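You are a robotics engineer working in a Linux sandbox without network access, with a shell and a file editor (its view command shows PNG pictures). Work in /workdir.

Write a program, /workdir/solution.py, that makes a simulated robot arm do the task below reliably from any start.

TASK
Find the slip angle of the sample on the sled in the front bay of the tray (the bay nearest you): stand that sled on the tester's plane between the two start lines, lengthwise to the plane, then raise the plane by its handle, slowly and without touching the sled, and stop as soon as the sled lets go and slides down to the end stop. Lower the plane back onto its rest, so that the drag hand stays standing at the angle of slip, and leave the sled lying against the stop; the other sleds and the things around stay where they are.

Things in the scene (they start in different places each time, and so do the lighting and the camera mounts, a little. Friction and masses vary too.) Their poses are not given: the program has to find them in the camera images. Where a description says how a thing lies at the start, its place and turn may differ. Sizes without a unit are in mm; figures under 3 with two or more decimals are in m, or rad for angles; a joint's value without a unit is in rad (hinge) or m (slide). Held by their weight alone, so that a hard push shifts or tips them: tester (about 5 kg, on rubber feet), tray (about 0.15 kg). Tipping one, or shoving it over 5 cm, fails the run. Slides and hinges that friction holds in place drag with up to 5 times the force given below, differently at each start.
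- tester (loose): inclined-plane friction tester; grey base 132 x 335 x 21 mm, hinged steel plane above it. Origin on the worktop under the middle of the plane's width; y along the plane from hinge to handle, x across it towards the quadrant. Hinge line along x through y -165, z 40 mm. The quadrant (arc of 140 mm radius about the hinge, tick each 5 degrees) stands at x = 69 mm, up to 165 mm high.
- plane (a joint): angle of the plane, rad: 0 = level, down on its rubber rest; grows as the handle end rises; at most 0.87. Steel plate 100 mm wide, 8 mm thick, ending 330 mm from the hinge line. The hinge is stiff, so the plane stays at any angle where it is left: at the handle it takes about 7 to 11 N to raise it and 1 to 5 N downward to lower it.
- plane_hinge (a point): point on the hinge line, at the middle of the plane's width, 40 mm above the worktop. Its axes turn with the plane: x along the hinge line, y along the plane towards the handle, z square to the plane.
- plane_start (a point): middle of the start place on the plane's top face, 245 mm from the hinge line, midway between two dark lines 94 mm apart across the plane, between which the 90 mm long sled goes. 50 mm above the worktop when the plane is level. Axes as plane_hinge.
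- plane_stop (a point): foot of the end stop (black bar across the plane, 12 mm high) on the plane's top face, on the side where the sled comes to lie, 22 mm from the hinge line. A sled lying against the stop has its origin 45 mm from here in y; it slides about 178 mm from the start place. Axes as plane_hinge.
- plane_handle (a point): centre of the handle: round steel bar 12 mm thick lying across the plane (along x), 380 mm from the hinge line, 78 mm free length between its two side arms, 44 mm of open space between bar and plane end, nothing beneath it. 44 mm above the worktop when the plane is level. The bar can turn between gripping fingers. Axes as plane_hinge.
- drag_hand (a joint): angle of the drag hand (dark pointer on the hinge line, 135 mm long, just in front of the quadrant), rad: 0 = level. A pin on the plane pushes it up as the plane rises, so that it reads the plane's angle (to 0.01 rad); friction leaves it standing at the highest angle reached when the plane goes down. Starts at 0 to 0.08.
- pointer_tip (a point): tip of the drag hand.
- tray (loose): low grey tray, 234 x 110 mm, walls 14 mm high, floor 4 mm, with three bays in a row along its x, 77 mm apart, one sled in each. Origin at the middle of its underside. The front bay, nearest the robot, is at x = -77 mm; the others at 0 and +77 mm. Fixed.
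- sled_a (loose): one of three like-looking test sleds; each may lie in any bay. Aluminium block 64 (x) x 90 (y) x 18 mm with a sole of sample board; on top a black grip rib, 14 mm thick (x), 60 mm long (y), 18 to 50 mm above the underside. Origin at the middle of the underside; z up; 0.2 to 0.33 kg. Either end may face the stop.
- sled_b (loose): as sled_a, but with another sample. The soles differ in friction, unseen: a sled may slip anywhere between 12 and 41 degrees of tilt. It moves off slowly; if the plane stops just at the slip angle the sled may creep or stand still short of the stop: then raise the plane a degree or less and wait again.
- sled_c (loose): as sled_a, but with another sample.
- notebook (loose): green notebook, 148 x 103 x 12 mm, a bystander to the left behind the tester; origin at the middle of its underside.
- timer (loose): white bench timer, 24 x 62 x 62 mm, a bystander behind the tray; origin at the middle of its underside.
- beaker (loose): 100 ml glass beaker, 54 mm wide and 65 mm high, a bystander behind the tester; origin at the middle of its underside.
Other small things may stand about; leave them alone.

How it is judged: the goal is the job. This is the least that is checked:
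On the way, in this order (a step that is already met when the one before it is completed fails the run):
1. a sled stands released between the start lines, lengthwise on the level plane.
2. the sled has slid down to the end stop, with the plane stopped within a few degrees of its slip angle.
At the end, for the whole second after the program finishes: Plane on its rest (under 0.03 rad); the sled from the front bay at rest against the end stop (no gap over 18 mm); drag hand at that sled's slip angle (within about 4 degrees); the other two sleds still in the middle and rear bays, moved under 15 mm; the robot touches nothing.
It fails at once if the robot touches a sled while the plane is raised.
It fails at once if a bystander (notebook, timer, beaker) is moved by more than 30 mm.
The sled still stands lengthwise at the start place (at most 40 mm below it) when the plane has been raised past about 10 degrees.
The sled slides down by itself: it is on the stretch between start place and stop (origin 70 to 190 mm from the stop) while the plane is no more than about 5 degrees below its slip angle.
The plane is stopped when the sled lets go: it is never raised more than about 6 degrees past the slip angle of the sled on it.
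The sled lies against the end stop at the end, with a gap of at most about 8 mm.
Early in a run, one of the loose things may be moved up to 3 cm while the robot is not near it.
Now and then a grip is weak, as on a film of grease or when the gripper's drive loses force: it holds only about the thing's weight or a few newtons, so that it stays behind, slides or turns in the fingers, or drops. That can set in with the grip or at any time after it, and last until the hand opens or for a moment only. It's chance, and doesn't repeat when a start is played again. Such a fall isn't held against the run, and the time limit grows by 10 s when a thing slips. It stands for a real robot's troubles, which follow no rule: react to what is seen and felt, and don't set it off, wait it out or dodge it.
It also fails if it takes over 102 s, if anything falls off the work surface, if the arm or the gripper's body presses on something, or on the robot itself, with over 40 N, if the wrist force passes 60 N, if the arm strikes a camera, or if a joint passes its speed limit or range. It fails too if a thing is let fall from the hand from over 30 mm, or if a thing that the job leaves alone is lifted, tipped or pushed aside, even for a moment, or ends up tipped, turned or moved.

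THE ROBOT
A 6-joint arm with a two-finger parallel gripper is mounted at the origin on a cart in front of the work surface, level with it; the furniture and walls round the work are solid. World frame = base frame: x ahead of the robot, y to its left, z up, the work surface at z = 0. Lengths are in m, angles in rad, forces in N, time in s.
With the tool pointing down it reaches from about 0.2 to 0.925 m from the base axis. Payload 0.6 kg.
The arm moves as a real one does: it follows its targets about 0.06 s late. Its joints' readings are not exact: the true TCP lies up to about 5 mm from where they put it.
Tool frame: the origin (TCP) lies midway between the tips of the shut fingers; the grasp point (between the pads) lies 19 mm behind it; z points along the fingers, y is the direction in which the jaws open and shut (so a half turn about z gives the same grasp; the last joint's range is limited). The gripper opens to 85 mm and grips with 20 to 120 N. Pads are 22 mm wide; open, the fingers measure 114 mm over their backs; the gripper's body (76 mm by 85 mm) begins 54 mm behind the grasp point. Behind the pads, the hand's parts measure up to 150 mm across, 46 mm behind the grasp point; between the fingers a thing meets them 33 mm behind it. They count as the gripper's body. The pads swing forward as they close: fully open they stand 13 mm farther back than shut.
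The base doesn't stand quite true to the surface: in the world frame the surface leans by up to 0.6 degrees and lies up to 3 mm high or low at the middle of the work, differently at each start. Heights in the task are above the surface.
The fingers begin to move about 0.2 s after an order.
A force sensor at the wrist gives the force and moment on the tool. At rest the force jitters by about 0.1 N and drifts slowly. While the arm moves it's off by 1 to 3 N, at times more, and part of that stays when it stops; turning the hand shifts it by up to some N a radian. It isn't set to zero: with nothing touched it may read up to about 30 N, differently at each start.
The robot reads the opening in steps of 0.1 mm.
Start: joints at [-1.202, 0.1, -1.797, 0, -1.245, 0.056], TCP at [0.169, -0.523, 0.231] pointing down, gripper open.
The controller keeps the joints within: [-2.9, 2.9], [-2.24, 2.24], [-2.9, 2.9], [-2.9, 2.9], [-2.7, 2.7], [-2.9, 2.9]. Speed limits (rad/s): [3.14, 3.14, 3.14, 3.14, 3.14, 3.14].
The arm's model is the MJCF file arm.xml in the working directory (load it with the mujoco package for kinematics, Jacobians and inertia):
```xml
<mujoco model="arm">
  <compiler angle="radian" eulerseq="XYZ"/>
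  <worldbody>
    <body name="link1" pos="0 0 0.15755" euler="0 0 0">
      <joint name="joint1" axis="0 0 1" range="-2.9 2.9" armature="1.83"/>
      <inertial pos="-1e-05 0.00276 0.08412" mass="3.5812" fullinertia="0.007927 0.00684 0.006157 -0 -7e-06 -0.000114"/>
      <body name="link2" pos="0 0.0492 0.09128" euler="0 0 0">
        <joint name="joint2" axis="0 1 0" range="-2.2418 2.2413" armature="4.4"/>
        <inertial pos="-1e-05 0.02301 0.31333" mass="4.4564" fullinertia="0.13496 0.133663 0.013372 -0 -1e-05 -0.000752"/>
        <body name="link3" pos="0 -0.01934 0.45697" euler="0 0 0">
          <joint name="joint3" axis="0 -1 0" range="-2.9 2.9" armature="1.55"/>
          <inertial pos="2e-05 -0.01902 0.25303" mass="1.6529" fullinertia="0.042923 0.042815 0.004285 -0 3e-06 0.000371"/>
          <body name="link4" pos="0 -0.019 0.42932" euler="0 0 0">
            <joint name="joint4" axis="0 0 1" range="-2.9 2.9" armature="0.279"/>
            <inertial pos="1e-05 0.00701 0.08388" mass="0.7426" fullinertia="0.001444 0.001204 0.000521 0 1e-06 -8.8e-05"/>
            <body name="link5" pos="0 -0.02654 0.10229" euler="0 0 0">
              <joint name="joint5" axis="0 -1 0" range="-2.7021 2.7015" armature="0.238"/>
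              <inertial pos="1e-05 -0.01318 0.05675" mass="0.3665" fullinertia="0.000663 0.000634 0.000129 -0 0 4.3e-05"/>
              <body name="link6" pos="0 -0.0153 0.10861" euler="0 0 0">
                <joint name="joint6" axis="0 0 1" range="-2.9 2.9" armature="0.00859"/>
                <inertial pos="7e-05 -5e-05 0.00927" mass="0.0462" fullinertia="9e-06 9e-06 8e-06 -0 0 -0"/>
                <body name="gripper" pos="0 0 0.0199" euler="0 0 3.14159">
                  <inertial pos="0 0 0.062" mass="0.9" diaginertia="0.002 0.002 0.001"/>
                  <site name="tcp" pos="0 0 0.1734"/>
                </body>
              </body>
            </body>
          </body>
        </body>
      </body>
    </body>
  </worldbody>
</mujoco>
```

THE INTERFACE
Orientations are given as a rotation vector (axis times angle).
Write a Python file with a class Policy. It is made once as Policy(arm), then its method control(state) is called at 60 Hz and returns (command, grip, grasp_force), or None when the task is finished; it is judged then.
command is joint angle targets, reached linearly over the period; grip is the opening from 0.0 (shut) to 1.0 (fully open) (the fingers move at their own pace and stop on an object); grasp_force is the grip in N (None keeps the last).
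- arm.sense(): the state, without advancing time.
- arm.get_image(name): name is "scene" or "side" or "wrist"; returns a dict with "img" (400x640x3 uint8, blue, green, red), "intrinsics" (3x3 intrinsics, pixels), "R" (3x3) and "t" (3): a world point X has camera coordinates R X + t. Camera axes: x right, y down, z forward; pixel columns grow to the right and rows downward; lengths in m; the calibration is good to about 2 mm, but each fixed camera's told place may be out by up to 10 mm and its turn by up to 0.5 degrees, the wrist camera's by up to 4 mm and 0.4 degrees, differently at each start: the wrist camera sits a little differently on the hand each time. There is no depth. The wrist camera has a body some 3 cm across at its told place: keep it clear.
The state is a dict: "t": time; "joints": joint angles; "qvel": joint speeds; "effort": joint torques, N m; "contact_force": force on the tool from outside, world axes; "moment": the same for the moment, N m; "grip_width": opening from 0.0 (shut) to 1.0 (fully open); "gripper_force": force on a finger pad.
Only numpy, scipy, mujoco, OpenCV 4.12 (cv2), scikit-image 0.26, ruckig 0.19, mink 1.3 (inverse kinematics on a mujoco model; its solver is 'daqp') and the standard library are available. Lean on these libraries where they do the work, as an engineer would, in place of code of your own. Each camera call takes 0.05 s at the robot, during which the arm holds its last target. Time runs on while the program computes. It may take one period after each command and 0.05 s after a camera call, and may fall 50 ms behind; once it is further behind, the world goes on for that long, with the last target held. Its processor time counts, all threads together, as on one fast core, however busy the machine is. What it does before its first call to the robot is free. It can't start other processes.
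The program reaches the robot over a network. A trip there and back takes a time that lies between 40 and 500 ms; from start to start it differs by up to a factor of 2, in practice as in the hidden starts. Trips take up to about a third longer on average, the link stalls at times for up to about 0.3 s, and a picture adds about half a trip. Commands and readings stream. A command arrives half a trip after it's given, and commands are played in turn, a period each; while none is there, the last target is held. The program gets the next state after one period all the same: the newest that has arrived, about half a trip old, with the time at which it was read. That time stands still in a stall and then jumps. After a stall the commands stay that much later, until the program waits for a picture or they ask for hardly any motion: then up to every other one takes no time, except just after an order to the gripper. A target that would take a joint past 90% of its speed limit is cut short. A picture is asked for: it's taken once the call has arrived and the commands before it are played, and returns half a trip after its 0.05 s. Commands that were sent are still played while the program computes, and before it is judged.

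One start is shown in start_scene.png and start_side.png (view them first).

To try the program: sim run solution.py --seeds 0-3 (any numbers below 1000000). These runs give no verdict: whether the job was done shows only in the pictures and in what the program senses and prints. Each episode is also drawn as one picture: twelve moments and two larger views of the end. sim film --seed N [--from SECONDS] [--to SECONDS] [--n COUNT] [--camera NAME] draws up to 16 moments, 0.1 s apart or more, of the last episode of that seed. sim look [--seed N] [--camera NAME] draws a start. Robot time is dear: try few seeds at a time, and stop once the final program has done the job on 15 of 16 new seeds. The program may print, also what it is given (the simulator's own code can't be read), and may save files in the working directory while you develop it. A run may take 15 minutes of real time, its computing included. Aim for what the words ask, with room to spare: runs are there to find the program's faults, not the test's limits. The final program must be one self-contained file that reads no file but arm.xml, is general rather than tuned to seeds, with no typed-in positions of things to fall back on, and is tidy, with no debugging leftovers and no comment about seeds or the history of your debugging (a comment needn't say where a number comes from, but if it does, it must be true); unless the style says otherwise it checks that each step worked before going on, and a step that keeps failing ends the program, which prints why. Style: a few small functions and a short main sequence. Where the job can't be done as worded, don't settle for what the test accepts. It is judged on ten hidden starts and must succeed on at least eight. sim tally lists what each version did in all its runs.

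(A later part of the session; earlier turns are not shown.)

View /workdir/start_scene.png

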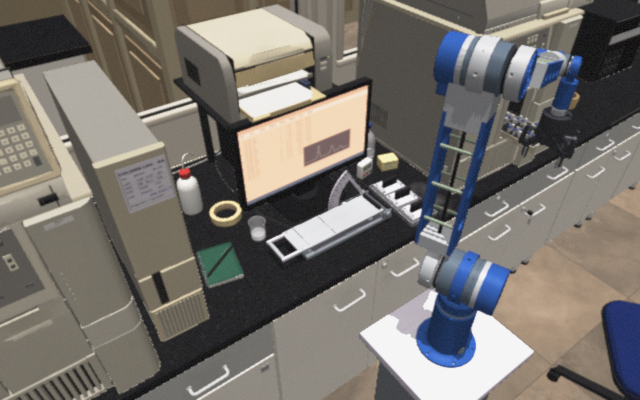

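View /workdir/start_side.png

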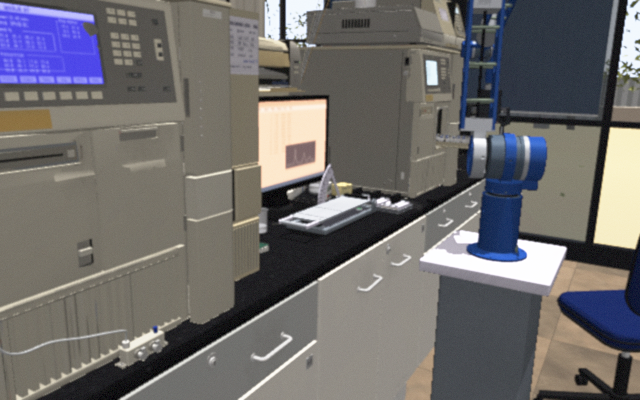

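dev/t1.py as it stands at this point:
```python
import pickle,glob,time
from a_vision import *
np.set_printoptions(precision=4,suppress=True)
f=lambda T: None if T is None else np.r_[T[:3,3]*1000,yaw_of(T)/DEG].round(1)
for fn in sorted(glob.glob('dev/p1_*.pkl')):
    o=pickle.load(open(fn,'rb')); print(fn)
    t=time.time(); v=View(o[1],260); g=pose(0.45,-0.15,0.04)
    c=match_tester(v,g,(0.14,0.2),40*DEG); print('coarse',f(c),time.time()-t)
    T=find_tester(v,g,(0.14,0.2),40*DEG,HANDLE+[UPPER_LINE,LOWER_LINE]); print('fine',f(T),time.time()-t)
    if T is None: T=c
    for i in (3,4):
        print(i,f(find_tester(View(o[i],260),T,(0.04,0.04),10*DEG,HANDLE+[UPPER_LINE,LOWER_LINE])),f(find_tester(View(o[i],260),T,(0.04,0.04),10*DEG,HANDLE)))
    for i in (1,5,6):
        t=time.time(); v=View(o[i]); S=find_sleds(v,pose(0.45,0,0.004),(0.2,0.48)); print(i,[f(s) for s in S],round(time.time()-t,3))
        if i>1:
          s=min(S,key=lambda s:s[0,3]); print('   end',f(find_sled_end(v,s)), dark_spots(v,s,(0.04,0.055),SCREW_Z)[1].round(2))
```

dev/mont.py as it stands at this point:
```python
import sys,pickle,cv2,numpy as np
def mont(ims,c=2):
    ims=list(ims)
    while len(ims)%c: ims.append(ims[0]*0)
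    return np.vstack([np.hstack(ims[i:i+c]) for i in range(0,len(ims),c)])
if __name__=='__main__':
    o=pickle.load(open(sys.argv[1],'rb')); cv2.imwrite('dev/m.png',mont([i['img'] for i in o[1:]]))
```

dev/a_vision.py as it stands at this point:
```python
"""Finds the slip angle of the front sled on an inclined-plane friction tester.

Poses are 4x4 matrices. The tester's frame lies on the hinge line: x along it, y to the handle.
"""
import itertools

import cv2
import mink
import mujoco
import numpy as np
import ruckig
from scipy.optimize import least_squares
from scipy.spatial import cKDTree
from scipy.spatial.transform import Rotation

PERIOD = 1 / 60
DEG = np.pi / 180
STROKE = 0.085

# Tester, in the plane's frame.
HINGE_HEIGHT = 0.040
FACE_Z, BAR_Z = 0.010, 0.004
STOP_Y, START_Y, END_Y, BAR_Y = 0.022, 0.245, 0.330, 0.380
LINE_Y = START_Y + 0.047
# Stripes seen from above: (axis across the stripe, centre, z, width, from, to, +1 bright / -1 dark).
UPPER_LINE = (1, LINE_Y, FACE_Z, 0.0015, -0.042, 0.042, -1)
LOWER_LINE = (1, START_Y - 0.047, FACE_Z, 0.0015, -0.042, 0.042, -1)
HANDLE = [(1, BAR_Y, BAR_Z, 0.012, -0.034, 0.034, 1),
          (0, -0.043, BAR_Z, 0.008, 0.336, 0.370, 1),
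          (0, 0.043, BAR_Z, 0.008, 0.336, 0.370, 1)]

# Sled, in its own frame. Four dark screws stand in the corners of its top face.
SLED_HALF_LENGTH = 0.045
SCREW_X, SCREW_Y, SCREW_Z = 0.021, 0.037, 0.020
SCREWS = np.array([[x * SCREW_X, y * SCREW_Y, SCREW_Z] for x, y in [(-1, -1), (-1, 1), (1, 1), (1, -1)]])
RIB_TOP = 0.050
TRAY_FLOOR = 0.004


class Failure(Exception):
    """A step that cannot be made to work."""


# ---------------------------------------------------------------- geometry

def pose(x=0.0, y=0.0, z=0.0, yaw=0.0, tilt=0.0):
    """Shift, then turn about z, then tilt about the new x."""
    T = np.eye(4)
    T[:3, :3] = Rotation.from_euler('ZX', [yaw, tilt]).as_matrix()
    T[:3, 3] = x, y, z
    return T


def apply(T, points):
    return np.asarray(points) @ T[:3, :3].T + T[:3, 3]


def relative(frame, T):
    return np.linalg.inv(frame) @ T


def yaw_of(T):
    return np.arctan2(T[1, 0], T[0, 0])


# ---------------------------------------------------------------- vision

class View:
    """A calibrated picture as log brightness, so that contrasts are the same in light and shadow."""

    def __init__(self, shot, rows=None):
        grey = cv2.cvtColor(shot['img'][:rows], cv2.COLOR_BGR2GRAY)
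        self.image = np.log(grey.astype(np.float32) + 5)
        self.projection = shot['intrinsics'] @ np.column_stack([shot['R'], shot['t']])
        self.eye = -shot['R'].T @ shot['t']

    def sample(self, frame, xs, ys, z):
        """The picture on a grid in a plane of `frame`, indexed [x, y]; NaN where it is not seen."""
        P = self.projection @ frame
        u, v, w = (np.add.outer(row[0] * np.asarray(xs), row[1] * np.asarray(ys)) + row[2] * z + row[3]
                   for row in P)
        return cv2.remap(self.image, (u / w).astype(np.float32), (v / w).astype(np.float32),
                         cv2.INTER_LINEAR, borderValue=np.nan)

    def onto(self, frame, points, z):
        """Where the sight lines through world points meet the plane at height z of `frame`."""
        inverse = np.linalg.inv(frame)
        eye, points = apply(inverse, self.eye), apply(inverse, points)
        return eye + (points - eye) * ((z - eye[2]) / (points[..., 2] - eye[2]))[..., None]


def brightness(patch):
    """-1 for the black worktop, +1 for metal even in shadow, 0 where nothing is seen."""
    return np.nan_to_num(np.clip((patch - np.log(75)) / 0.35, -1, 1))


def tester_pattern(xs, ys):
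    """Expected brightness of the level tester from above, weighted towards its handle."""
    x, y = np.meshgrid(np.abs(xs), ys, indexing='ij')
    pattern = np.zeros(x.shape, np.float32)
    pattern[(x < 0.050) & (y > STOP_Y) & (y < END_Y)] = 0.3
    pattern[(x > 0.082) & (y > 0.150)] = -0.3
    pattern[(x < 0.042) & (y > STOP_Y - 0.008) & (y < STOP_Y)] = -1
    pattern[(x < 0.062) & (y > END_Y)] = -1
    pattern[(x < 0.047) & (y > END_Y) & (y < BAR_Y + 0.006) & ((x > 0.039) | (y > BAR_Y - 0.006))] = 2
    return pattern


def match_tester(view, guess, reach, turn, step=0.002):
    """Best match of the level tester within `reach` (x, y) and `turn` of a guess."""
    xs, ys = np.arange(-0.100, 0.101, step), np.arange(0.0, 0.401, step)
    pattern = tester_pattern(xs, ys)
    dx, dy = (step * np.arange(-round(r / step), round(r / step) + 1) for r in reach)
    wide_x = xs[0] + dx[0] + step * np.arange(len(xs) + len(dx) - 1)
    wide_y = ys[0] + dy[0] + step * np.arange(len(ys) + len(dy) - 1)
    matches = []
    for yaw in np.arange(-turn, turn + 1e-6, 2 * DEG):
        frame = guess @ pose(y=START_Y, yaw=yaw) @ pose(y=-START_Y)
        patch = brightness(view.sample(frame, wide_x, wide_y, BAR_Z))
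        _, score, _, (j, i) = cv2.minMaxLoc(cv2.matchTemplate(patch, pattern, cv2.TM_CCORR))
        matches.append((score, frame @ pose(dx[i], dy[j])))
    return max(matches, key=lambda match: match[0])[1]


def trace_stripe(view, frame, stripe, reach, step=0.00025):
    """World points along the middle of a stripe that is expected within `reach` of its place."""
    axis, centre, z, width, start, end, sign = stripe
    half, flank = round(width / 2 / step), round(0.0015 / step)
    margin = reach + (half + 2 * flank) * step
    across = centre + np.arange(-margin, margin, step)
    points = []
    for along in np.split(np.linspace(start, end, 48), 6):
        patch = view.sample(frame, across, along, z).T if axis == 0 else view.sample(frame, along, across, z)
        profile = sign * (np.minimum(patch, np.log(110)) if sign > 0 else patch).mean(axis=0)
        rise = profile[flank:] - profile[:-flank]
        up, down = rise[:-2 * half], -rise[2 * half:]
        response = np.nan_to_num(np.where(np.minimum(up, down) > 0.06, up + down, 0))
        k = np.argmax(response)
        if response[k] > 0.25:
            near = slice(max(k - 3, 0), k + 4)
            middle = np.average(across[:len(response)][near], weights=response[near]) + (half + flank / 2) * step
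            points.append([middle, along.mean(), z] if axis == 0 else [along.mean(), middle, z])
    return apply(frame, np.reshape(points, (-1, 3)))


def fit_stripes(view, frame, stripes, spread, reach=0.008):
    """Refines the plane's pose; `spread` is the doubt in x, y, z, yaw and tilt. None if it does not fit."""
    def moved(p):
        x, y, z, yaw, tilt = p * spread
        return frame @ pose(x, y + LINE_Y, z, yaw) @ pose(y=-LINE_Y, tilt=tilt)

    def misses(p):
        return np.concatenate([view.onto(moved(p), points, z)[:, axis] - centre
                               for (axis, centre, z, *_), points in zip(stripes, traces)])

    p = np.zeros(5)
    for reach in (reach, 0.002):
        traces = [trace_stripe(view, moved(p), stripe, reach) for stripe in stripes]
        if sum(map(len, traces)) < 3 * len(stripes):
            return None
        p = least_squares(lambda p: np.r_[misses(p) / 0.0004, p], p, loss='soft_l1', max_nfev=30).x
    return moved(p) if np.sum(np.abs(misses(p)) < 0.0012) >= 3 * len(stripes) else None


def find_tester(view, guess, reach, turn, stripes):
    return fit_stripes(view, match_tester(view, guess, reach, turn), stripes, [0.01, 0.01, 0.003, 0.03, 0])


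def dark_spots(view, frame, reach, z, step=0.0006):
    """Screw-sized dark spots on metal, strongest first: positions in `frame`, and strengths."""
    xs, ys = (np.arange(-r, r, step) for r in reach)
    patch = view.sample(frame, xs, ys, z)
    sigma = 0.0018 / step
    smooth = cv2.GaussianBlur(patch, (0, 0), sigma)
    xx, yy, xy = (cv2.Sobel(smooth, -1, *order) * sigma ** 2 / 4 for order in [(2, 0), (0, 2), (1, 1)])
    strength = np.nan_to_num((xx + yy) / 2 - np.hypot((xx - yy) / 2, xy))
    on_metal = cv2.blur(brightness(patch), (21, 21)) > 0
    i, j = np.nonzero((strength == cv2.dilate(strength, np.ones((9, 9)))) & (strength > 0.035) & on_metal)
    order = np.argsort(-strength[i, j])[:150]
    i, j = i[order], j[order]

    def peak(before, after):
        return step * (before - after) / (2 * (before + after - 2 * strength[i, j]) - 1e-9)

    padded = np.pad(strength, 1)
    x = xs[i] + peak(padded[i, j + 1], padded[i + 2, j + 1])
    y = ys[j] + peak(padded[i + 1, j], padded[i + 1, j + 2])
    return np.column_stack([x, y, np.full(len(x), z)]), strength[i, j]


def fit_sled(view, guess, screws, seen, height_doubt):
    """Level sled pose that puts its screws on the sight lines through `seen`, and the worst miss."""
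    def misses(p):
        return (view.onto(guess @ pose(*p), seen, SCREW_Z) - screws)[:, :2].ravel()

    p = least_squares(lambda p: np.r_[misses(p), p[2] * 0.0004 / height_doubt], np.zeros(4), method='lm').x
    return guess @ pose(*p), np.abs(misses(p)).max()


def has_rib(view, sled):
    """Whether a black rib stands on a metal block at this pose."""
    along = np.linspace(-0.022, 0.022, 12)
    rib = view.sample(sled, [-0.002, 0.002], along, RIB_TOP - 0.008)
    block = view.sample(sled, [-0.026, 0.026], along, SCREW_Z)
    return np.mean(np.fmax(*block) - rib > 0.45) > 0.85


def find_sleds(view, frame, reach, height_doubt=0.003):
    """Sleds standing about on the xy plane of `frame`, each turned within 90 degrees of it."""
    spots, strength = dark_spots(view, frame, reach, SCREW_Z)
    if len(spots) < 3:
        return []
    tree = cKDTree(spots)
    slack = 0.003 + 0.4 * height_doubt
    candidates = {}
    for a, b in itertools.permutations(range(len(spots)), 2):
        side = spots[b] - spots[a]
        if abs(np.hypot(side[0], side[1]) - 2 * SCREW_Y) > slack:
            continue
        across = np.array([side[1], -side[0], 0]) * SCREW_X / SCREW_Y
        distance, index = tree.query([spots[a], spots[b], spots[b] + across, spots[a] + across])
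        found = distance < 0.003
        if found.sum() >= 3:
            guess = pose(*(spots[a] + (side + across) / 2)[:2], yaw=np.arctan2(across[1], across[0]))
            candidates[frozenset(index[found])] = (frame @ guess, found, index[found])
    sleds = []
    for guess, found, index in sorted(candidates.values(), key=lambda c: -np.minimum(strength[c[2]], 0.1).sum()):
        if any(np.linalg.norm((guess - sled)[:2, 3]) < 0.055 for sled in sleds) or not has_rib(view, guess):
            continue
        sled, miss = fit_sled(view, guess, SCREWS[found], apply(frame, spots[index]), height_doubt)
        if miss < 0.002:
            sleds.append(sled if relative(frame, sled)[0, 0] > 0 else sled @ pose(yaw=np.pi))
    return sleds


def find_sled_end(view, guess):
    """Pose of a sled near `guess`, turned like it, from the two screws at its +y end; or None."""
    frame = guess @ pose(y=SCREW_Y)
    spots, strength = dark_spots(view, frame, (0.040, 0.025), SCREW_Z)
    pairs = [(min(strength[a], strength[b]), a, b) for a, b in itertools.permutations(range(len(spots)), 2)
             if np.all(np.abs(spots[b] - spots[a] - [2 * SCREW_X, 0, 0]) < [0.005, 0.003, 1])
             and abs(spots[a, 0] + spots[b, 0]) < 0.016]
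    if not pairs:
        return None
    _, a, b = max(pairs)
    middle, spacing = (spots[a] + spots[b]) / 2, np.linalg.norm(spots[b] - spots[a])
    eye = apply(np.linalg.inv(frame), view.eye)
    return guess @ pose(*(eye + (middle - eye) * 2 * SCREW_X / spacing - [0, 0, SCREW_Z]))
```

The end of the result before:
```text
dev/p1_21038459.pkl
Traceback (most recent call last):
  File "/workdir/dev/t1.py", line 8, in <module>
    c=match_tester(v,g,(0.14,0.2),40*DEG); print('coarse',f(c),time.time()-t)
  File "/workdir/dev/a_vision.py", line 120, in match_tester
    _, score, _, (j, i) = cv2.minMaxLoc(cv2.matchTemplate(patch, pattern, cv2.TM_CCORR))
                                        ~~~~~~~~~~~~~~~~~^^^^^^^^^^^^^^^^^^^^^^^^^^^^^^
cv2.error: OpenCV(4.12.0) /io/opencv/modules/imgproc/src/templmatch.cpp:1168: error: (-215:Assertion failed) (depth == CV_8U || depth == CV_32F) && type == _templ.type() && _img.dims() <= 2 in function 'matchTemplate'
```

```bash
cd /workdir; sed -i 's|np.clip((patch - np.log(75)) / 0.35, -1, 1))|np.clip((patch - np.log(75)) / 0.35, -1, 1)).astype(np.float32)|' dev/a_vision.py; python dev/t1.py
```

```text
dev/p1_21038459.pkl
coarse [ 499.1 -149.2   40.    10. ] 0.17156076431274414
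fine [ 498.  -153.8   42.2    9.6] 0.3963792324066162
3 [ 499.  -152.6   41.8    9.9] [ 497.3 -152.9   42.2    9.6]
4 [ 499.6 -156.2   42.3    9.9] None
1 [array([ 471.1, -357.4,    3.8,   -2.4]), array([ 395.3, -359. ,    5.4,   -1.7])] 0.1
5 [array([ 396.3, -362.5,    6.6,   -1.5]), array([ 555.6, -368.3,   -6.5,    0.8]), array([ 472.4, -360.5,    5.2,   -2.3])] 0.075
   end [ 396.5 -363.2    4.2   -1.5] [0.15 0.15 0.14 0.13 0.13 0.11 0.1  0.07 0.06 0.06 0.05 0.04 0.04 0.04
 0.04 0.04]
6 [array([ 396.5, -362.6,    5.4,   -1.6]), array([ 471.6, -358.1,   11.1,   -0.8]), array([ 549.9, -365.1,    3.1,   -1.2])] 0.07
   end [ 396.8 -363.5    3.    -1.6] [0.18 0.15 0.15 0.14 0.13 0.12 0.12 0.12 0.1  0.07 0.07 0.06 0.06 0.05
 0.05 0.05 0.05 0.05 0.04 0.04]
dev/p1_21039607.pkl
coarse [ 499.6 -178.4   40.     2. ] 0.13991212844848633
fine [ 497.4 -182.9   44.1    1.6] 0.2998695373535156
3 [ 493.1 -181.    39.6    1.1] [ 494.3 -181.    40.9    1.3]
4 [ 494.9 -180.4   40.5    1.1] [ 495.2 -180.7   44.2    1.2]
1 [array([ 391.1, -292.3,    0.4,   -5.3]), array([ 466.5, -296.5,    0.9,   -6.1]), array([ 542.2, -304. ,   -0.2,   -4.4])] 0.084
5 [array([ 468.8, -295.8,    2.4,   -5.9]), array([ 545.3, -302.9,    0.7,   -4. ]), array([ 393.7, -292.4,    0.8,   -5.7])] 0.097
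   end [ 393.3 -291.5    9.9   -5.7] [0.31 0.23 0.22 0.21 0.2  0.17 0.16 0.15 0.14 0.14 0.13 0.12 0.12 0.09
 0.09 0.08 0.08 0.08 0.08 0.06 0.06 0.06 0.05 0.05 0.05 0.05 0.05 0.04
 0.04 0.04 0.04 0.04 0.04]
6 [array([ 393.7, -291.8,    1.7,   -5.2]), array([ 469.4, -295.6,    1.6,   -5.9]), array([ 546.5, -303.2,   -0.7,   -3.6])] 0.078
   end [ 393.7 -291.9    1.2   -5.2] [0.32 0.26 0.22 0.21 0.2  0.2  0.2  0.19 0.19 0.19 0.19 0.1  0.09 0.08
 0.07 0.07 0.06 0.06 0.06 0.06 0.05 0.05 0.05 0.05 0.04 0.04 0.04 0.04]
dev/p1_21039654.pkl
coarse [453.7 -56.9  40.  -10. ] 0.14035606384277344
fine [453.6 -58.2  40.5  -9.9] 0.3072395324707031
3 [451.4 -55.3  43.6 -10. ] [450.4 -53.4  40.5 -10.1]
4 None None
1 [array([ 465.6, -353.8,    2.3,   -8.1]), array([ 388.7, -344.7,    1.7,   -8.1]), array([ 543.7, -364.1,    1.1,   -6.7]), array([453.5, -42.6,   2.5, -78.7])] 0.09
5 [array([ 395.8, -344.8,    0.8,   -7.9]), array([ 472.6, -353.7,    1.7,   -8. ])] 0.069
   end [ 395.7 -344.5    2.1   -7.9] [0.37 0.31 0.22 0.22 0.21 0.2  0.18 0.18 0.09 0.08 0.08 0.08 0.06 0.05
 0.04 0.04 0.04 0.04 0.04 0.04 0.04]
6 [array([ 395.7, -344.8,    0.5,   -8. ]), array([ 550.7, -363.1,    1.8,   -6.8])] 0.058
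   end [ 395.7 -344.9    0.7   -8. ] [0.35 0.3  0.23 0.23 0.2  0.2  0.19 0.13 0.1  0.1  0.08 0.06 0.05 0.04
 0.04 0.04 0.04]
```

```bash
cd /workdir; python - <<'E'
s=open('dev/a_vision.py').read()
s=s.replace("""    return np.mean(np.fmax(*block) - rib > 0.45) > 0.85
""","""    ends = view.sample(sled, [0.0], [-SCREW_Y, SCREW_Y], SCREW_Z)
    return np.mean(np.fmax(*block) - rib > 0.45) > 0.85 and np.any(ends - np.median(rib) > 0.3)
""")
s=s.replace("""    middle, spacing = (spots[a] + spots[b]) / 2, np.linalg.norm(spots[b] - spots[a])
    eye = apply(np.linalg.inv(frame), view.eye)
    return guess @ pose(*(eye + (middle - eye) * 2 * SCREW_X / spacing - [0, 0, SCREW_Z]))
""","""    sled, _ = fit_sled(view, guess, SCREWS[1:3], apply(frame, spots[[a, b]]), height_doubt=0.002)
    return guess @ pose(*relative(guess, sled @ pose(y=SCREW_Y))[:3, 3] - [0, SCREW_Y, 0])
""")
open('dev/a_vision.py','w').write(s)
E
cat > dev/b_robot.py <<'E'


# ---------------------------------------------------------------- robot

class Robot:
    """Motions are generators that yield one command a period."""

    def __init__(self, arm):
        self.arm = arm
        self.config = mink.Configuration(mujoco.MjModel.from_xml_path('arm.xml'))
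        self.task = mink.FrameTask('tcp', 'site', position_cost=1.0, orientation_cost=0.5)
        self.forces = collections.deque(maxlen=6)
        self.opening, self.squeeze = STROKE, 50.0
        self.state = self.joints = self.target = None

    def update(self, state):
        self.state = state
        self.forces.append(state['contact_force'])
        if self.joints is None:
            self.joints = np.array(state['joints'])
            self.target = self.hand()

    def hand(self):
        """The tool's pose according to the joint readings."""
        self.config.update(self.state['joints'])
        return self.config.get_transform_frame_to_world('tcp', 'site').as_matrix()

    def force(self):
        return np.mean(self.forces, axis=0)

    def width(self):
        return self.state['grip_width'] * STROKE

    def command(self):
        return self.joints, self.opening / STROKE, self.squeeze

    def aim(self, target):
        self.config.update(self.joints)
        self.task.set_target(mink.SE3.from_matrix(target))
        for _ in range(2):
            self.config.integrate_inplace(mink.solve_ik(self.config, [self.task], 1.0, 'daqp', 1e-8), 1.0)
        self.joints, self.target = self.config.q, target
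        return self.command()

    def wait(self, seconds):
        for _ in range(round(seconds / PERIOD)):
            yield self.command()

    def settle(self):
        """Waits until the readings show the arm at rest."""
        yield from self.wait(0.15)
        for _ in range(60):
            if np.abs(self.state['joints'] - self.joints).max() < 0.003 and np.abs(self.state['qvel']).max() < 0.02:
                break
            yield self.command()
        yield from self.wait(0.1)

    def move(self, goal, speed=0.35, accel=0.8, until=lambda: False):
        """Straight move; returns whether `until` cut it short."""
        start = self.target
        shift = goal[:3, 3] - start[:3, 3]
        turn = Rotation.from_matrix(goal[:3, :3] @ start[:3, :3].T).as_rotvec()
        length = max(np.linalg.norm(shift), 0.25 * np.linalg.norm(turn), 1e-6)
        for distance in profile(length, speed, accel):
            if until():
                return True
            target = np.eye(4)
            target[:3, :3] = Rotation.from_rotvec(turn * distance / length).as_matrix() @ start[:3, :3]
            target[:3, 3] = start[:3, 3] + shift * distance / length
            yield self.aim(target)
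        return False

    def rise_to(self, height, **options):
        return (yield from self.move(pose(z=height - self.target[2, 3]) @ self.target, **options))

    def touch(self, goal, speed, limit):
        """Moves towards `goal` until the force changes by `limit`; returns whether it did."""
        yield from self.settle()
        tare = self.force()
        felt = yield from self.move(goal, speed, until=lambda: np.linalg.norm(self.force() - tare) > limit)
        if felt:
            yield from self.move(self.hand(), speed=0.05)
        return felt

    def set_jaws(self, opening):
        """Moves the fingers and waits until they stand still."""
        self.opening = opening
        widths = collections.deque(maxlen=10)
        for _ in range(150):
            yield self.command()
            widths.append(self.width())
            there = abs(widths[-1] - opening) < 0.002 or (opening == 0 and self.state['gripper_force'] > 1)
            if there and len(widths) == widths.maxlen and np.ptp(widths) < 0.0004:
                break

    def look(self, camera='wrist', rows=None):
        yield from self.wait(0.12)
        shot = self.arm.get_image(camera)
        self.update(self.arm.sense())
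        return View(shot, rows)


def profile(length, speed, accel):
    """Distances, one a period, along a jerk-limited move from rest to rest."""
    request, trajectory = ruckig.InputParameter(1), ruckig.Trajectory(1)
    request.current_position, request.target_position = [0.0], [length]
    request.max_velocity, request.max_acceleration, request.max_jerk = [speed], [accel], [8 * accel]
    ruckig.Ruckig(1).calculate(request, trajectory)
    steps = max(int(np.ceil(trajectory.duration / PERIOD)), 1)
    return [trajectory.at_time(trajectory.duration * k / steps)[0][0] for k in range(1, steps + 1)]
E
sed -i 's/^import itertools/import collections\nimport itertools/' dev/a_vision.py
cat > dev/c_exp.py <<'E'

FINGER_ROW, SLED_ROW = 260, 145
DOWN = pose(tilt=np.pi)
RIB_GRIP = pose(z=0.026, yaw=np.pi/2) @ DOWN
f=lambda T: None if T is None else np.r_[T[:3,3]*1000,yaw_of(T)/DEG].round(1)
def main(r):
    P=lambda *a: print('%.1f'%r.state['t'],*a)
    look=pose(0.28,-0.03,0.40)@pose(yaw=-np.pi/2,tilt=17.4*DEG)@pose(yaw=np.pi/2)@DOWN
    look=pose(0.37,-0.03,0.40)@pose(yaw=-np.pi/2,tilt=17.4*DEG)@pose(yaw=np.pi/2)@DOWN
    yield from r.move(look,0.45,1.0)
    v=yield from r.look(rows=FINGER_ROW+30)
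    T=find_tester(v,pose(0.45,-0.15,0.04),(0.14,0.2),40*DEG,HANDLE+[UPPER_LINE,LOWER_LINE]); P('tester',f(T))
    S=find_sleds(v,pose(0.47,0,0.004),(0.18,0.48)); P([f(s) for s in S])
    s=min(S,key=lambda s:s[0,3])
    r.opening=0.05
    yield from r.move(s@pose(y=-0.03,z=0.11)@RIB_GRIP)
    v=yield from r.look()
    s=find_sleds(v,s,(0.06,0.08))[0]; P('sled',f(s))
    yield from r.move(s@pose(z=0.045)@RIB_GRIP)
    P((yield from r.touch(s@RIB_GRIP,0.04,8)))
    yield from r.set_jaws(0); P('w',r.width(),r.state['gripper_force'],r.force())
    def held():
        v=yield from r.look(); g=r.hand()@np.linalg.inv(RIB_GRIP); e=find_sled_end(v,g); P('held',f(relative(g,e)),r.force()); return v,e
    yield from held()
    yield from r.rise_to(0.11)
    yield from held()
    yield from r.move(T@pose(-0.02,0.283,0.044)@RIB_GRIP)
    yield from r.move(T@pose(0,0.283,0.05)@RIB_GRIP)
    v=yield from r.look(rows=SLED_ROW)
    T=find_tester(v,T,(0.04,0.04),10*DEG,HANDLE); P('tester',f(T))
    yield from r.move(T@pose(0,START_Y-0.005,FACE_Z+0.010)@RIB_GRIP)
    v,e=yield from held()
    T=fit_stripes(v,T,[UPPER_LINE],[0,0.01,0,0.02,0],0.004); P('tester',f(T))
    hold=relative(e,r.target)
    yield from r.move(T@pose(0,START_Y,FACE_Z+0.006)@hold)
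    P((yield from r.touch(T@pose(0,START_Y,FACE_Z-0.008)@hold,0.006,4)), f(relative(T,r.target@np.linalg.inv(hold))))
    yield from r.set_jaws(0.04)
    yield from r.rise_to(0.17)
    yield from r.move(T@pose(-0.05,0.335,0.12)@DOWN)
    v=yield from r.look()
    T=find_tester(v,T,(0.04,0.04),10*DEG,HANDLE+[UPPER_LINE]); P('tester',f(T))
    S=find_sleds(v,T@pose(0,START_Y,FACE_Z),(0.05,0.07),0.0005); P([f(relative(T,s)) for s in S])
    side=relative(RIB_GRIP,hold)[1,3]; P('side',side)
    def at(a):
        H=T@DOWN; H[:3,3]=apply(T@pose(tilt=a),[0,BAR_Y,BAR_Z]); return H@pose(0,side,0.017)
    r.opening=0.036
    yield from r.move(pose(z=0.04)@at(0))
    P((yield from r.touch(at(0),0.04,8)))
    yield from r.settle(); tare=r.force()
    yield from r.set_jaws(0); P('w',r.width(),r.force()-tare)
    off=np.zeros(3); a0=0
    for a in [0,4,8]+list(range(10,43,2))+[30,20,10,2,0]:
        a*=DEG
        for d in profile(max(abs(a-a0)*BAR_Y,1e-6),0.05,0.1):
            b=a0+np.sign(a-a0)*d/BAR_Y; R=(T@pose(tilt=b))[:3,:3]; F=R.T@(r.force()-tare)
            off[:2]+=PERIOD*1e-4*(F-np.clip(F,-2,2))[:2]
            yield r.aim(pose(*R@off)@at(b))
        a0=a
        r.note=dict(T=T,a=a)
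        yield from r.look(); yield from r.look('scene')
        P(round(a/DEG),F.round(1),(R.T@(r.force()-tare)).round(1),(off*1000).round(1),round(r.width()*1000,1))
    yield from r.set_jaws(0.036)
    yield from r.rise_to(0.15)

class Policy:
    def __init__(self, arm):
        self.robot = Robot(arm)
        self.steps = main(self.robot)
    def control(self, state):
        self.robot.update(state)
        return next(self.steps, None)
E
cat > dev/z_log.py <<'E'

import pickle, time, traceback
_P=Policy
class _Arm:
    def __init__(s,arm): s.arm=arm; s.shots=[]
    def sense(s): return s.arm.sense()
    def get_image(s,n):
        im=s.arm.get_image(n); d=dict(im); st=s.arm.sense(); d.update(name=n,time=st['t'],q=st['joints'],note=getattr(s.robot,'note',None),target=s.robot.target); s.shots.append(d); return im
class Policy(_P):
    def __init__(s,arm):
        s.a=_Arm(arm); super().__init__(s.a); s.a.robot=s.robot; s.log=[]
    def control(s,st):
        try: c=super().control(st)
        except Exception: print(traceback.format_exc()); c=None
        s.log.append(np.r_[st['t'],st['contact_force'],st['grip_width']*85,st['gripper_force'],s.robot.target[:3,3],st['joints']])
        if c is None:
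            fn='dev/log_%d.pkl'%(time.time()*1000%1e8); pickle.dump((s.a.shots,np.array(s.log)),open(fn,'wb')); print(fn)
        return c
E
cat dev/a_vision.py dev/b_robot.py dev/c_exp.py dev/z_log.py > dev/exp.py; sim run dev/exp.py --seeds 1
```

```text
seed 1: ran (10.13 s, 0.23 s of it while the program computed)
  peaks (forces smoothed over 0.04 s; joint_speed as a share of its limit): {'wrist_N': 4.53, 'joint_speed': 0.64}
  printed:
    2.1 tester None
    2.1 [array([ 395.3, -358.1,    5.5,   -1.5]), array([ 547.6, -361.2,    2.9,   -1.5]), array([ 471.6, -357.3,    2.6,   -2.3]), array([542.3, -92.2,  -3.5,   0.6])]
    4.4 sled [ 396.5 -362.2    6.4   -1.7]
    6.7 False
    7.4 w 0.012911241217798597 52.298455238342285 [-1.38128294 -1.46466671 -3.48038522]
    7.7 held [-1.6  0.3  0.1  0. ] [-1.33246612 -1.45523381 -3.45839155]
    8.8 held [-1.5  0.1  0.3  0. ] [-1.36168897 -1.15107225 -4.83208748]
    Traceback (most recent call last):
      File "/workdir/dev/exp.py", line 443, in control
        try: c=super().control(st)
               ~~~~~~~~~~~~~~~^^^^
      File "/workdir/dev/exp.py", line 430, in control
        return next(self.steps, None)
      File "/workdir/dev/exp.py", line 386, in main
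        yield from r.move(T@pose(-0.02,0.283,0.044)@RIB_GRIP)
                          ~^~~~~~~~~~~~~~~~~~~~~~~~
    ValueError: matmul: Input operand 0 does not have enough dimensions (has 0, gufunc core with signature (n?,k),(k,m?)->(n?,m?) requires 1)
    
    dev/log_21341647.pkl
seed 1 drawn, picture: /workdir/pics/film_5_1.png
1 run
```

```bash
cd /workdir; cat > dev/show.py <<'E'
import sys,pickle,cv2
from mont import mont
s,l=pickle.load(open(sys.argv[1],'rb'))
idx=[int(i) for i in sys.argv[2].split(',')] if len(sys.argv)>2 else range(len(s))
ims=[]
for i in idx:
    im=s[i]['img'].copy(); cv2.putText(im,'%d t=%.1f'%(i,s[i]['time']),(5,20),0,0.6,(0,255,255),2); ims.append(im)
cv2.imwrite('dev/m.png',mont(ims,2 if len(ims)<9 else 3))
E
python dev/show.py dev/log_21341647.pkl
```

View /workdir/dev/m.png

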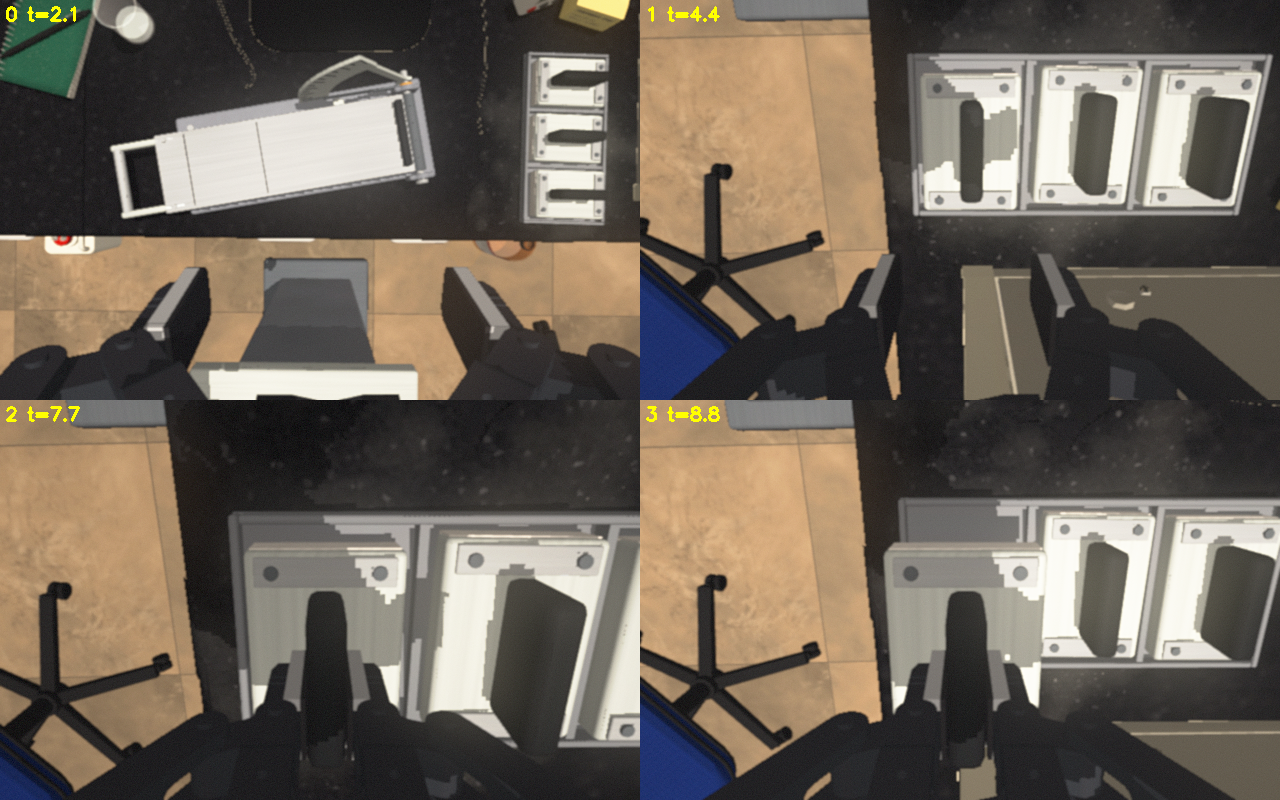

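```bash
cd /workdir; cat > dev/t2.py <<'E'
import pickle
from a_vision import *
f=lambda T: None if T is None else np.r_[T[:3,3]*1000,yaw_of(T)/DEG].round(1)
s,l=pickle.load(open('dev/log_21341647.pkl','rb'))
v=View(s[0],290); g=pose(0.45,-0.15,0.04)
c=match_tester(v,g,(0.14,0.2),40*DEG); print(f(c))
for st in HANDLE+[UPPER_LINE,LOWER_LINE]: print(st, (apply(np.linalg.inv(c),trace_stripe(v,c,st,0.008))*1000).round(1)[:,st[0]])
def bp(im,u,v,z):
    K,R,t=im['intrinsics'],im['R'],im['t']; c=-R.T@t; d=R.T@np.linalg.solve(K,[u,v,1]); return c+d*(z-c[2])/d[2]
print(bp(s[1],323,266,0),bp(s[1],600,268,0),bp(s[1],250,200,0))
o=pickle.load(open('dev/p0.pkl','rb'))
def tri(a,b):
    P=[o[n]['intrinsics']@np.c_[o[n]['R'],o[n]['t']] for n in('scene','side')]
    X=cv2.triangulatePoints(P[0],P[1],np.array(a,float),np.array(b,float)); return (X[:3]/X[3]).ravel()
cv2.imwrite('dev/m.png',cv2.resize(np.vstack([o['scene']['img'],o['side']['img']]),None,fx=2,fy=2))
E
python dev/t2.py
```

View /workdir/dev/m.png

```text
[ 489.1 -136.9   40.    12. ]
(1, 0.38, 0.004, 0.012, -0.034, 0.034, 1) []
(0, -0.043, 0.004, 0.008, 0.336, 0.37, 1) []
(0, 0.043, 0.004, 0.008, 0.336, 0.37, 1) []
(1, 0.292, 0.01, 0.0015, -0.042, 0.042, -1) [288.4 287.9]
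(1, 0.198, 0.01, 0.0015, -0.042, 0.042, -1) []
[ 0.38892997 -0.463307    0.        ] [ 0.60848443 -0.47121442  0.        ] [ 0.33574419 -0.40657457  0.        ]
```

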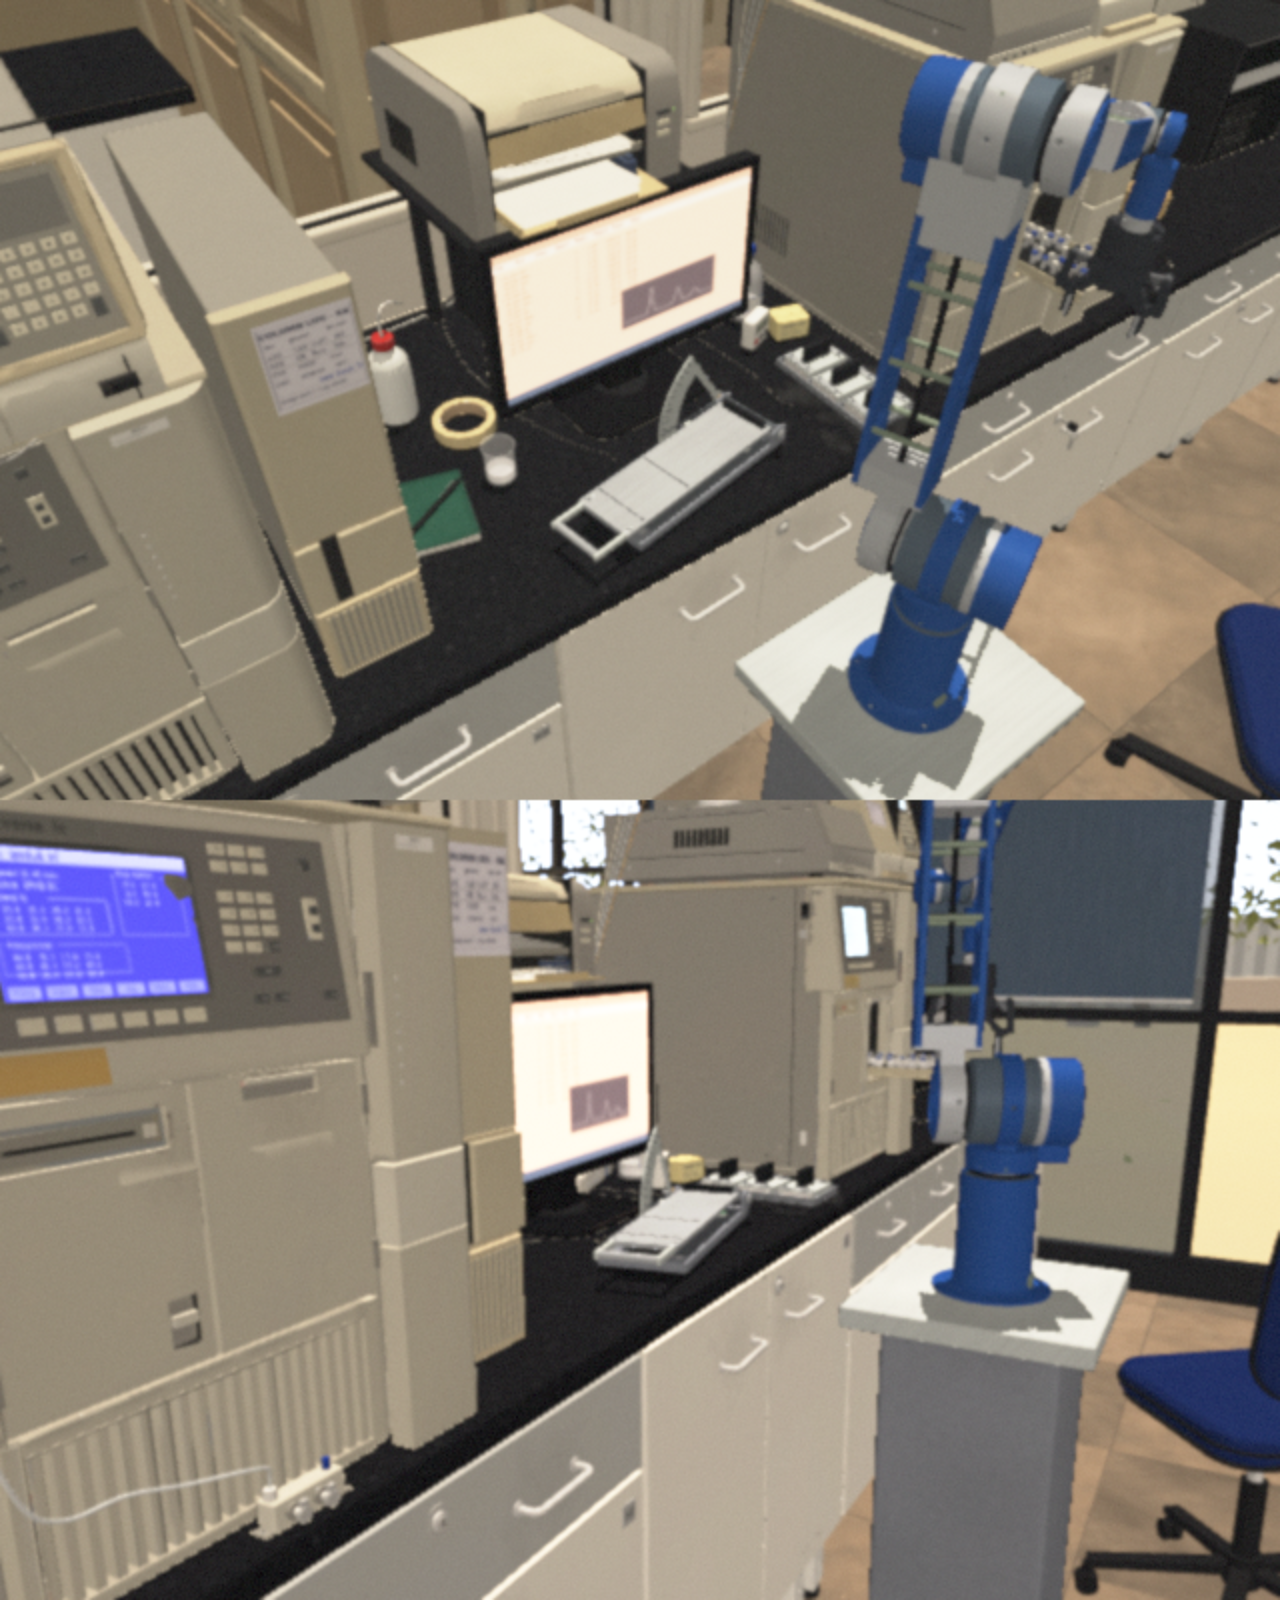

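```bash
cd /workdir; cat >> dev/t2.py <<'E'
xs,ys=np.arange(-0.1,0.1,0.0005),np.arange(0,0.42,0.0005)
p=v.sample(c,xs,ys,BAR_Z)
cv2.imwrite('dev/m.png',np.vstack([np.nan_to_num(np.exp(p)),brightness(p)*127+128,tester_pattern(xs,ys)*60+128]))
E
python dev/t2.py >/dev/null
```

View /workdir/dev/m.png

```text
[ WARN:0@0.687] global loadsave.cpp:1063 imwrite_ Unsupported depth image for selected encoder is fallbacked to CV_8U.
```

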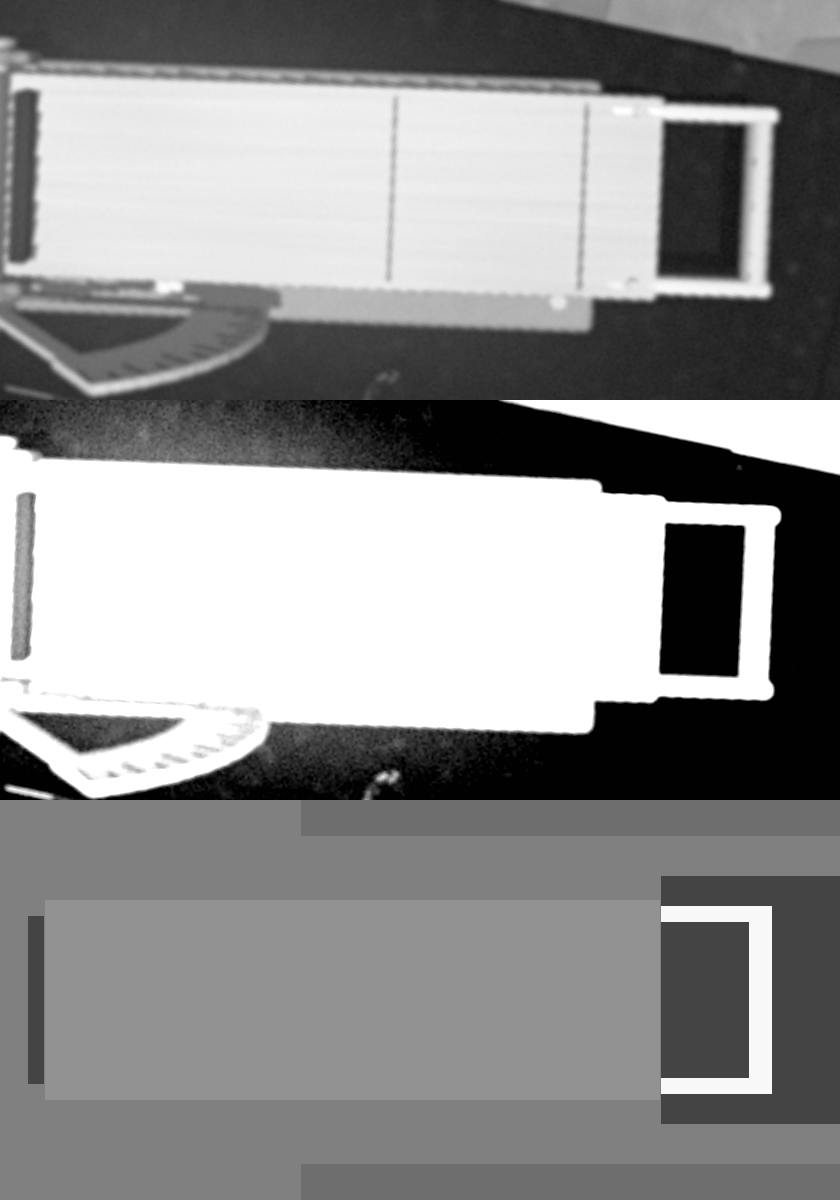

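```bash
cd /workdir; python - <<'E'
s=open('dev/a_vision.py').read()
a=s.index('def trace_stripe'); b=s.index('def fit_stripes')
s=s[:a]+'''def trace_stripe(view, frame, stripe, reach, step=0.00025):
    """World points along the middle of a stripe that is expected within `reach` of its place."""
    axis, centre, z, width, start, end, sign = stripe
    margin = reach + width / 2 + 0.005
    across = centre + np.arange(-margin, margin, step)
    points = []
    for along in np.split(np.linspace(start, end, 48), 6):
        patch = view.sample(frame, across, along, z).T if axis == 0 else view.sample(frame, along, across, z)
        section = sign * patch.mean(axis=0)
        seen = np.isfinite(section)
        _, peaks = find_peaks(section[seen], prominence=0.12, width=(0.5 * width / step, (width + 0.004) / step))
        middles = across[seen][:1] + step * (peaks['left_ips'] + peaks['right_ips']) / 2
        contrast = peaks['prominences'] * (np.abs(middles - centre) < reach)
        if contrast.any():
            middle = middles[np.argmax(contrast)]
            points.append([middle, along.mean(), z] if axis == 0 else [along.mean(), middle, z])
    return apply(frame, np.reshape(points, (-1, 3)))


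'''+s[b:]
s=s.replace("from scipy.spatial import cK","from scipy.signal import find_peaks\nfrom scipy.spatial import cK")
open('dev/a_vision.py','w').write(s)
E
python dev/t1.py | grep -v '^ '; python dev/t2.py 2>&1| head -6
sed -i 's/pose(y=-0.03,z=0.11)/pose(z=0.11)/' dev/c_exp.py
cat dev/a_vision.py dev/b_robot.py dev/c_exp.py dev/z_log.py > dev/exp.py; sim run dev/exp.py --seeds 1
```

```text
dev/p1_21038459.pkl
coarse [ 499.1 -149.2   40.    10. ] 0.18544960021972656
fine [ 497.9 -154.3   43.7    9.6] 0.4049391746520996
3 [ 498.9 -152.6   42.     9.9] [ 498.  -152.9   42.8    9.7]
4 [ 500.1 -155.9   43.2    9.9] [ 499.7 -158.    44.1    9.8]
1 [array([ 471.1, -357.4,    3.8,   -2.4]), array([ 395.3, -359. ,    5.4,   -1.7])] 0.088
5 [array([ 396.3, -362.5,    6.6,   -1.5]), array([ 555.6, -368.3,   -6.5,    0.8]), array([ 472.4, -360.5,    5.2,   -2.3])] 0.08
6 [array([ 396.5, -362.6,    5.4,   -1.6]), array([ 471.6, -358.1,   11.1,   -0.8]), array([ 549.9, -365.1,    3.1,   -1.2])] 0.072
dev/p1_21039607.pkl
coarse [ 499.6 -178.4   40.     2. ] 0.13711905479431152
fine [ 497.7 -182.8   43.7    1.7] 0.2998044490814209
3 [ 493.3 -181.1   39.6    1.1] [ 494.5 -181.1   40.7    1.3]
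4 [ 495.1 -180.2   41.5    1.2] [ 495.5 -180.3   42.1    1.2]
1 [array([ 391.1, -292.3,    0.4,   -5.3]), array([ 466.5, -296.5,    0.9,   -6.1]), array([ 542.2, -304. ,   -0.2,   -4.4])] 0.083
5 [array([ 468.8, -295.8,    2.4,   -5.9]), array([ 545.3, -302.9,    0.7,   -4. ]), array([ 393.7, -292.4,    0.8,   -5.7])] 0.093
6 [array([ 393.7, -291.8,    1.7,   -5.2]), array([ 469.4, -295.6,    1.6,   -5.9]), array([ 546.5, -303.2,   -0.7,   -3.6])] 0.086
dev/p1_21039654.pkl
coarse [453.7 -56.9  40.  -10. ] 0.12517929077148438
fine [453.3 -58.3  40.9 -10. ] 0.2756075859069824
3 [452.4 -55.5  43.5  -9.8] [455.9 -54.4  40.9  -9.2]
4 None None
1 [array([ 465.6, -353.8,    2.3,   -8.1]), array([ 388.7, -344.7,    1.7,   -8.1]), array([ 543.7, -364.1,    1.1,   -6.7]), array([453.5, -42.6,   2.5, -78.7])] 0.079
5 [array([ 395.8, -344.8,    0.8,   -7.9]), array([ 472.6, -353.7,    1.7,   -8. ])] 0.068
6 [array([ 395.7, -344.8,    0.5,   -8. ]), array([ 550.7, -363.1,    1.8,   -6.8])] 0.06
[ WARN:0@0.880] global loadsave.cpp:1063 imwrite_ Unsupported depth image for selected encoder is fallbacked to CV_8U.
[ 489.1 -136.9   40.    12. ]
(1, 0.38, 0.004, 0.012, -0.034, 0.034, 1) [379.6 379.  378.5 378.  377.5 376.9]
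(0, -0.043, 0.004, 0.008, 0.336, 0.37, 1) [-43.9 -43.7 -43.5 -43.3 -43.1 -42.9]
(0, 0.043, 0.004, 0.008, 0.336, 0.37, 1) [42.8 43.1 43.3 43.5 43.7 43.8]
(1, 0.292, 0.01, 0.0015, -0.042, 0.042, -1) [290.8 290.2 289.6 289.  288.5 287.9]
seed 1: ran (65.85 s, 0.19 s of it while the program computed)
  peaks (forces smoothed over 0.04 s; joint_speed as a share of its limit): {'wrist_N': 38.71, 'joint_speed': 0.65}
  printed:
    2.1 tester [ 475.3 -143.3   43.6    9.7]
    2.1 [array([ 395.3, -358.1,    5.5,   -1.5]), array([ 547.6, -361.2,    2.9,   -1.5]), array([ 471.6, -357.3,    2.6,   -2.3]), array([542.3, -92.2,  -3.5,   0.6])]
    4.3 sled [ 396.5 -362.3    6.    -1.6]
    6.6 False
    7.3 w 0.012911241217798597 52.2760409116745 [-1.38124452 -1.47531933 -3.56624029]
    7.6 held [-1.7  0.4 -0.  -0. ] [-1.41596045 -1.48127672 -3.55226232]
    8.6 held [-1.5  0.3  0.5  0. ] [-1.15497838 -1.32063773 -4.72398401]
    11.4 tester [ 498.7 -156.3   44.3    9.7]
    12.5 held [-1.8 -0.4 -0.9  0. ] [-1.62169374 -1.66976036 -5.10751872]
    12.5 tester [ 499.7 -155.7   44.3    9.9]
    15.2 True [ 1.00e-01  2.45e+02  5.70e+00 -0.00e+00]
    18.7 tester [ 498.6 -153.1   43.3    9.8]
    18.7 [array([  0.6, 246.8,   9.6,   0.3])]
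    18.7 side 0.0020454371411327004
    21.0 False
    21.9 w 0.010104449648711945 [-2.44640452  5.01234611 -0.83482832]
    22.6 0 [-1.5  5.3 -0.9] [-1.5  5.4 -0.8] [0. 0. 0.] 10.1
    24.3 4 [  3.8   2.5 -10.8] [  4.2   2.6 -10.8] [0.1 0.3 0. ] 10.1
    26.1 8 [  3.6   2.3 -10.7] [  3.8   2.5 -10.8] [0.4 0.3 0. ] 10.1
    27.6 10 [  3.2   2.1 -10. ] [  3.6   2.2 -10.4] [0.5 0.4 0. ] 10.1
    29.1 12 [  3.7   1.9 -10.7] [  3.5   2.1 -10.8] [0.7 0.4 0. ] 10.1
    30.6 14 [  3.4   2.1 -10. ] [  3.2   2.3 -10.2] [0.8 0.4 0. ] 10.0
    32.1 16 [  3.2   2.1 -10.1] [  3.2   2.  -10.6] [0.9 0.4 0. ] 10.0
    33.5 18 [ 3.1  2.5 -9.8] [  3.    2.3 -10.2] [1.  0.4 0. ] 10.0
    35.0 20 [  2.8   1.5 -10.5] [ 2.9  2.1 -9.6] [1.1 0.4 0. ] 10.0
    36.5 22 [ 2.8  2.2 -9.7] [ 2.6  2.4 -9.1] [1.2 0.5 0. ] 10.0
    37.9 24 [ 2.3  2.6 -8.9] [ 2.4  2.5 -8.6] [1.3 0.5 0. ] 10.0
    39.4 26 [ 2.4  2.6 -8.7] [ 2.4  2.5 -8.9] [1.3 0.5 0. ] 10.0
    40.8 28 [ 2.7  2.6 -9.4] [ 2.3  2.6 -8.6] [1.4 0.6 0. ] 10.0
    42.3 30 [ 2.2  2.6 -9.2] [ 2.3  2.6 -8.9] [1.4 0.6 0. ] 10.0
    43.8 32 [ 1.8  2.8 -8.5] [ 2.1  3.1 -8.6] [1.5 0.7 0. ] 10.0
    45.2 34 [ 2.4  2.8 -8.8] [ 2.3  2.7 -9. ] [1.5 0.7 0. ] 10.0
    46.7 36 [ 2.3  3.3 -8.6] [ 1.9  3.3 -8.6] [1.5 0.8 0. ] 10.0
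    48.2 38 [ 2.6  3.2 -8.7] [ 2.3  3.1 -8.9] [1.5 0.9 0. ] 10.0
    49.6 40 [ 2.   3.7 -8.4] [ 2.   3.7 -8.5] [1.5 1.  0. ] 10.0
    51.1 42 [ 1.7  4.3 -7.7] [ 1.9  4.1 -8. ] [1.6 1.2 0. ] 10.0
    54.0 30 [-3.5  3.6  4.8] [-3.3  3.4  4.5] [1.3 1.8 0. ] 10.0
    56.5 20 [-3.9  1.   4.5] [-3.7 -1.4  4.6] [0.9 1.9 0. ] 10.0
    59.1 10 [-3.4 -3.5  5.1] [-3.2 -3.4  4.8] [0.6 1.8 0. ] 10.0
    61.4 2 [-3.6 -3.8  5.1] [-3.2 -4.   4.9] [0.4 1.5 0. ] 10.0
    62.9 0 [-12.   -6.6  31.2] [-14.2  -7.3  35.5] [0.2 1.3 0. ] 10.0
    dev/log_21516027.pkl
seed 1 drawn, picture: /workdir/pics/film_6_1.png
1 run
```

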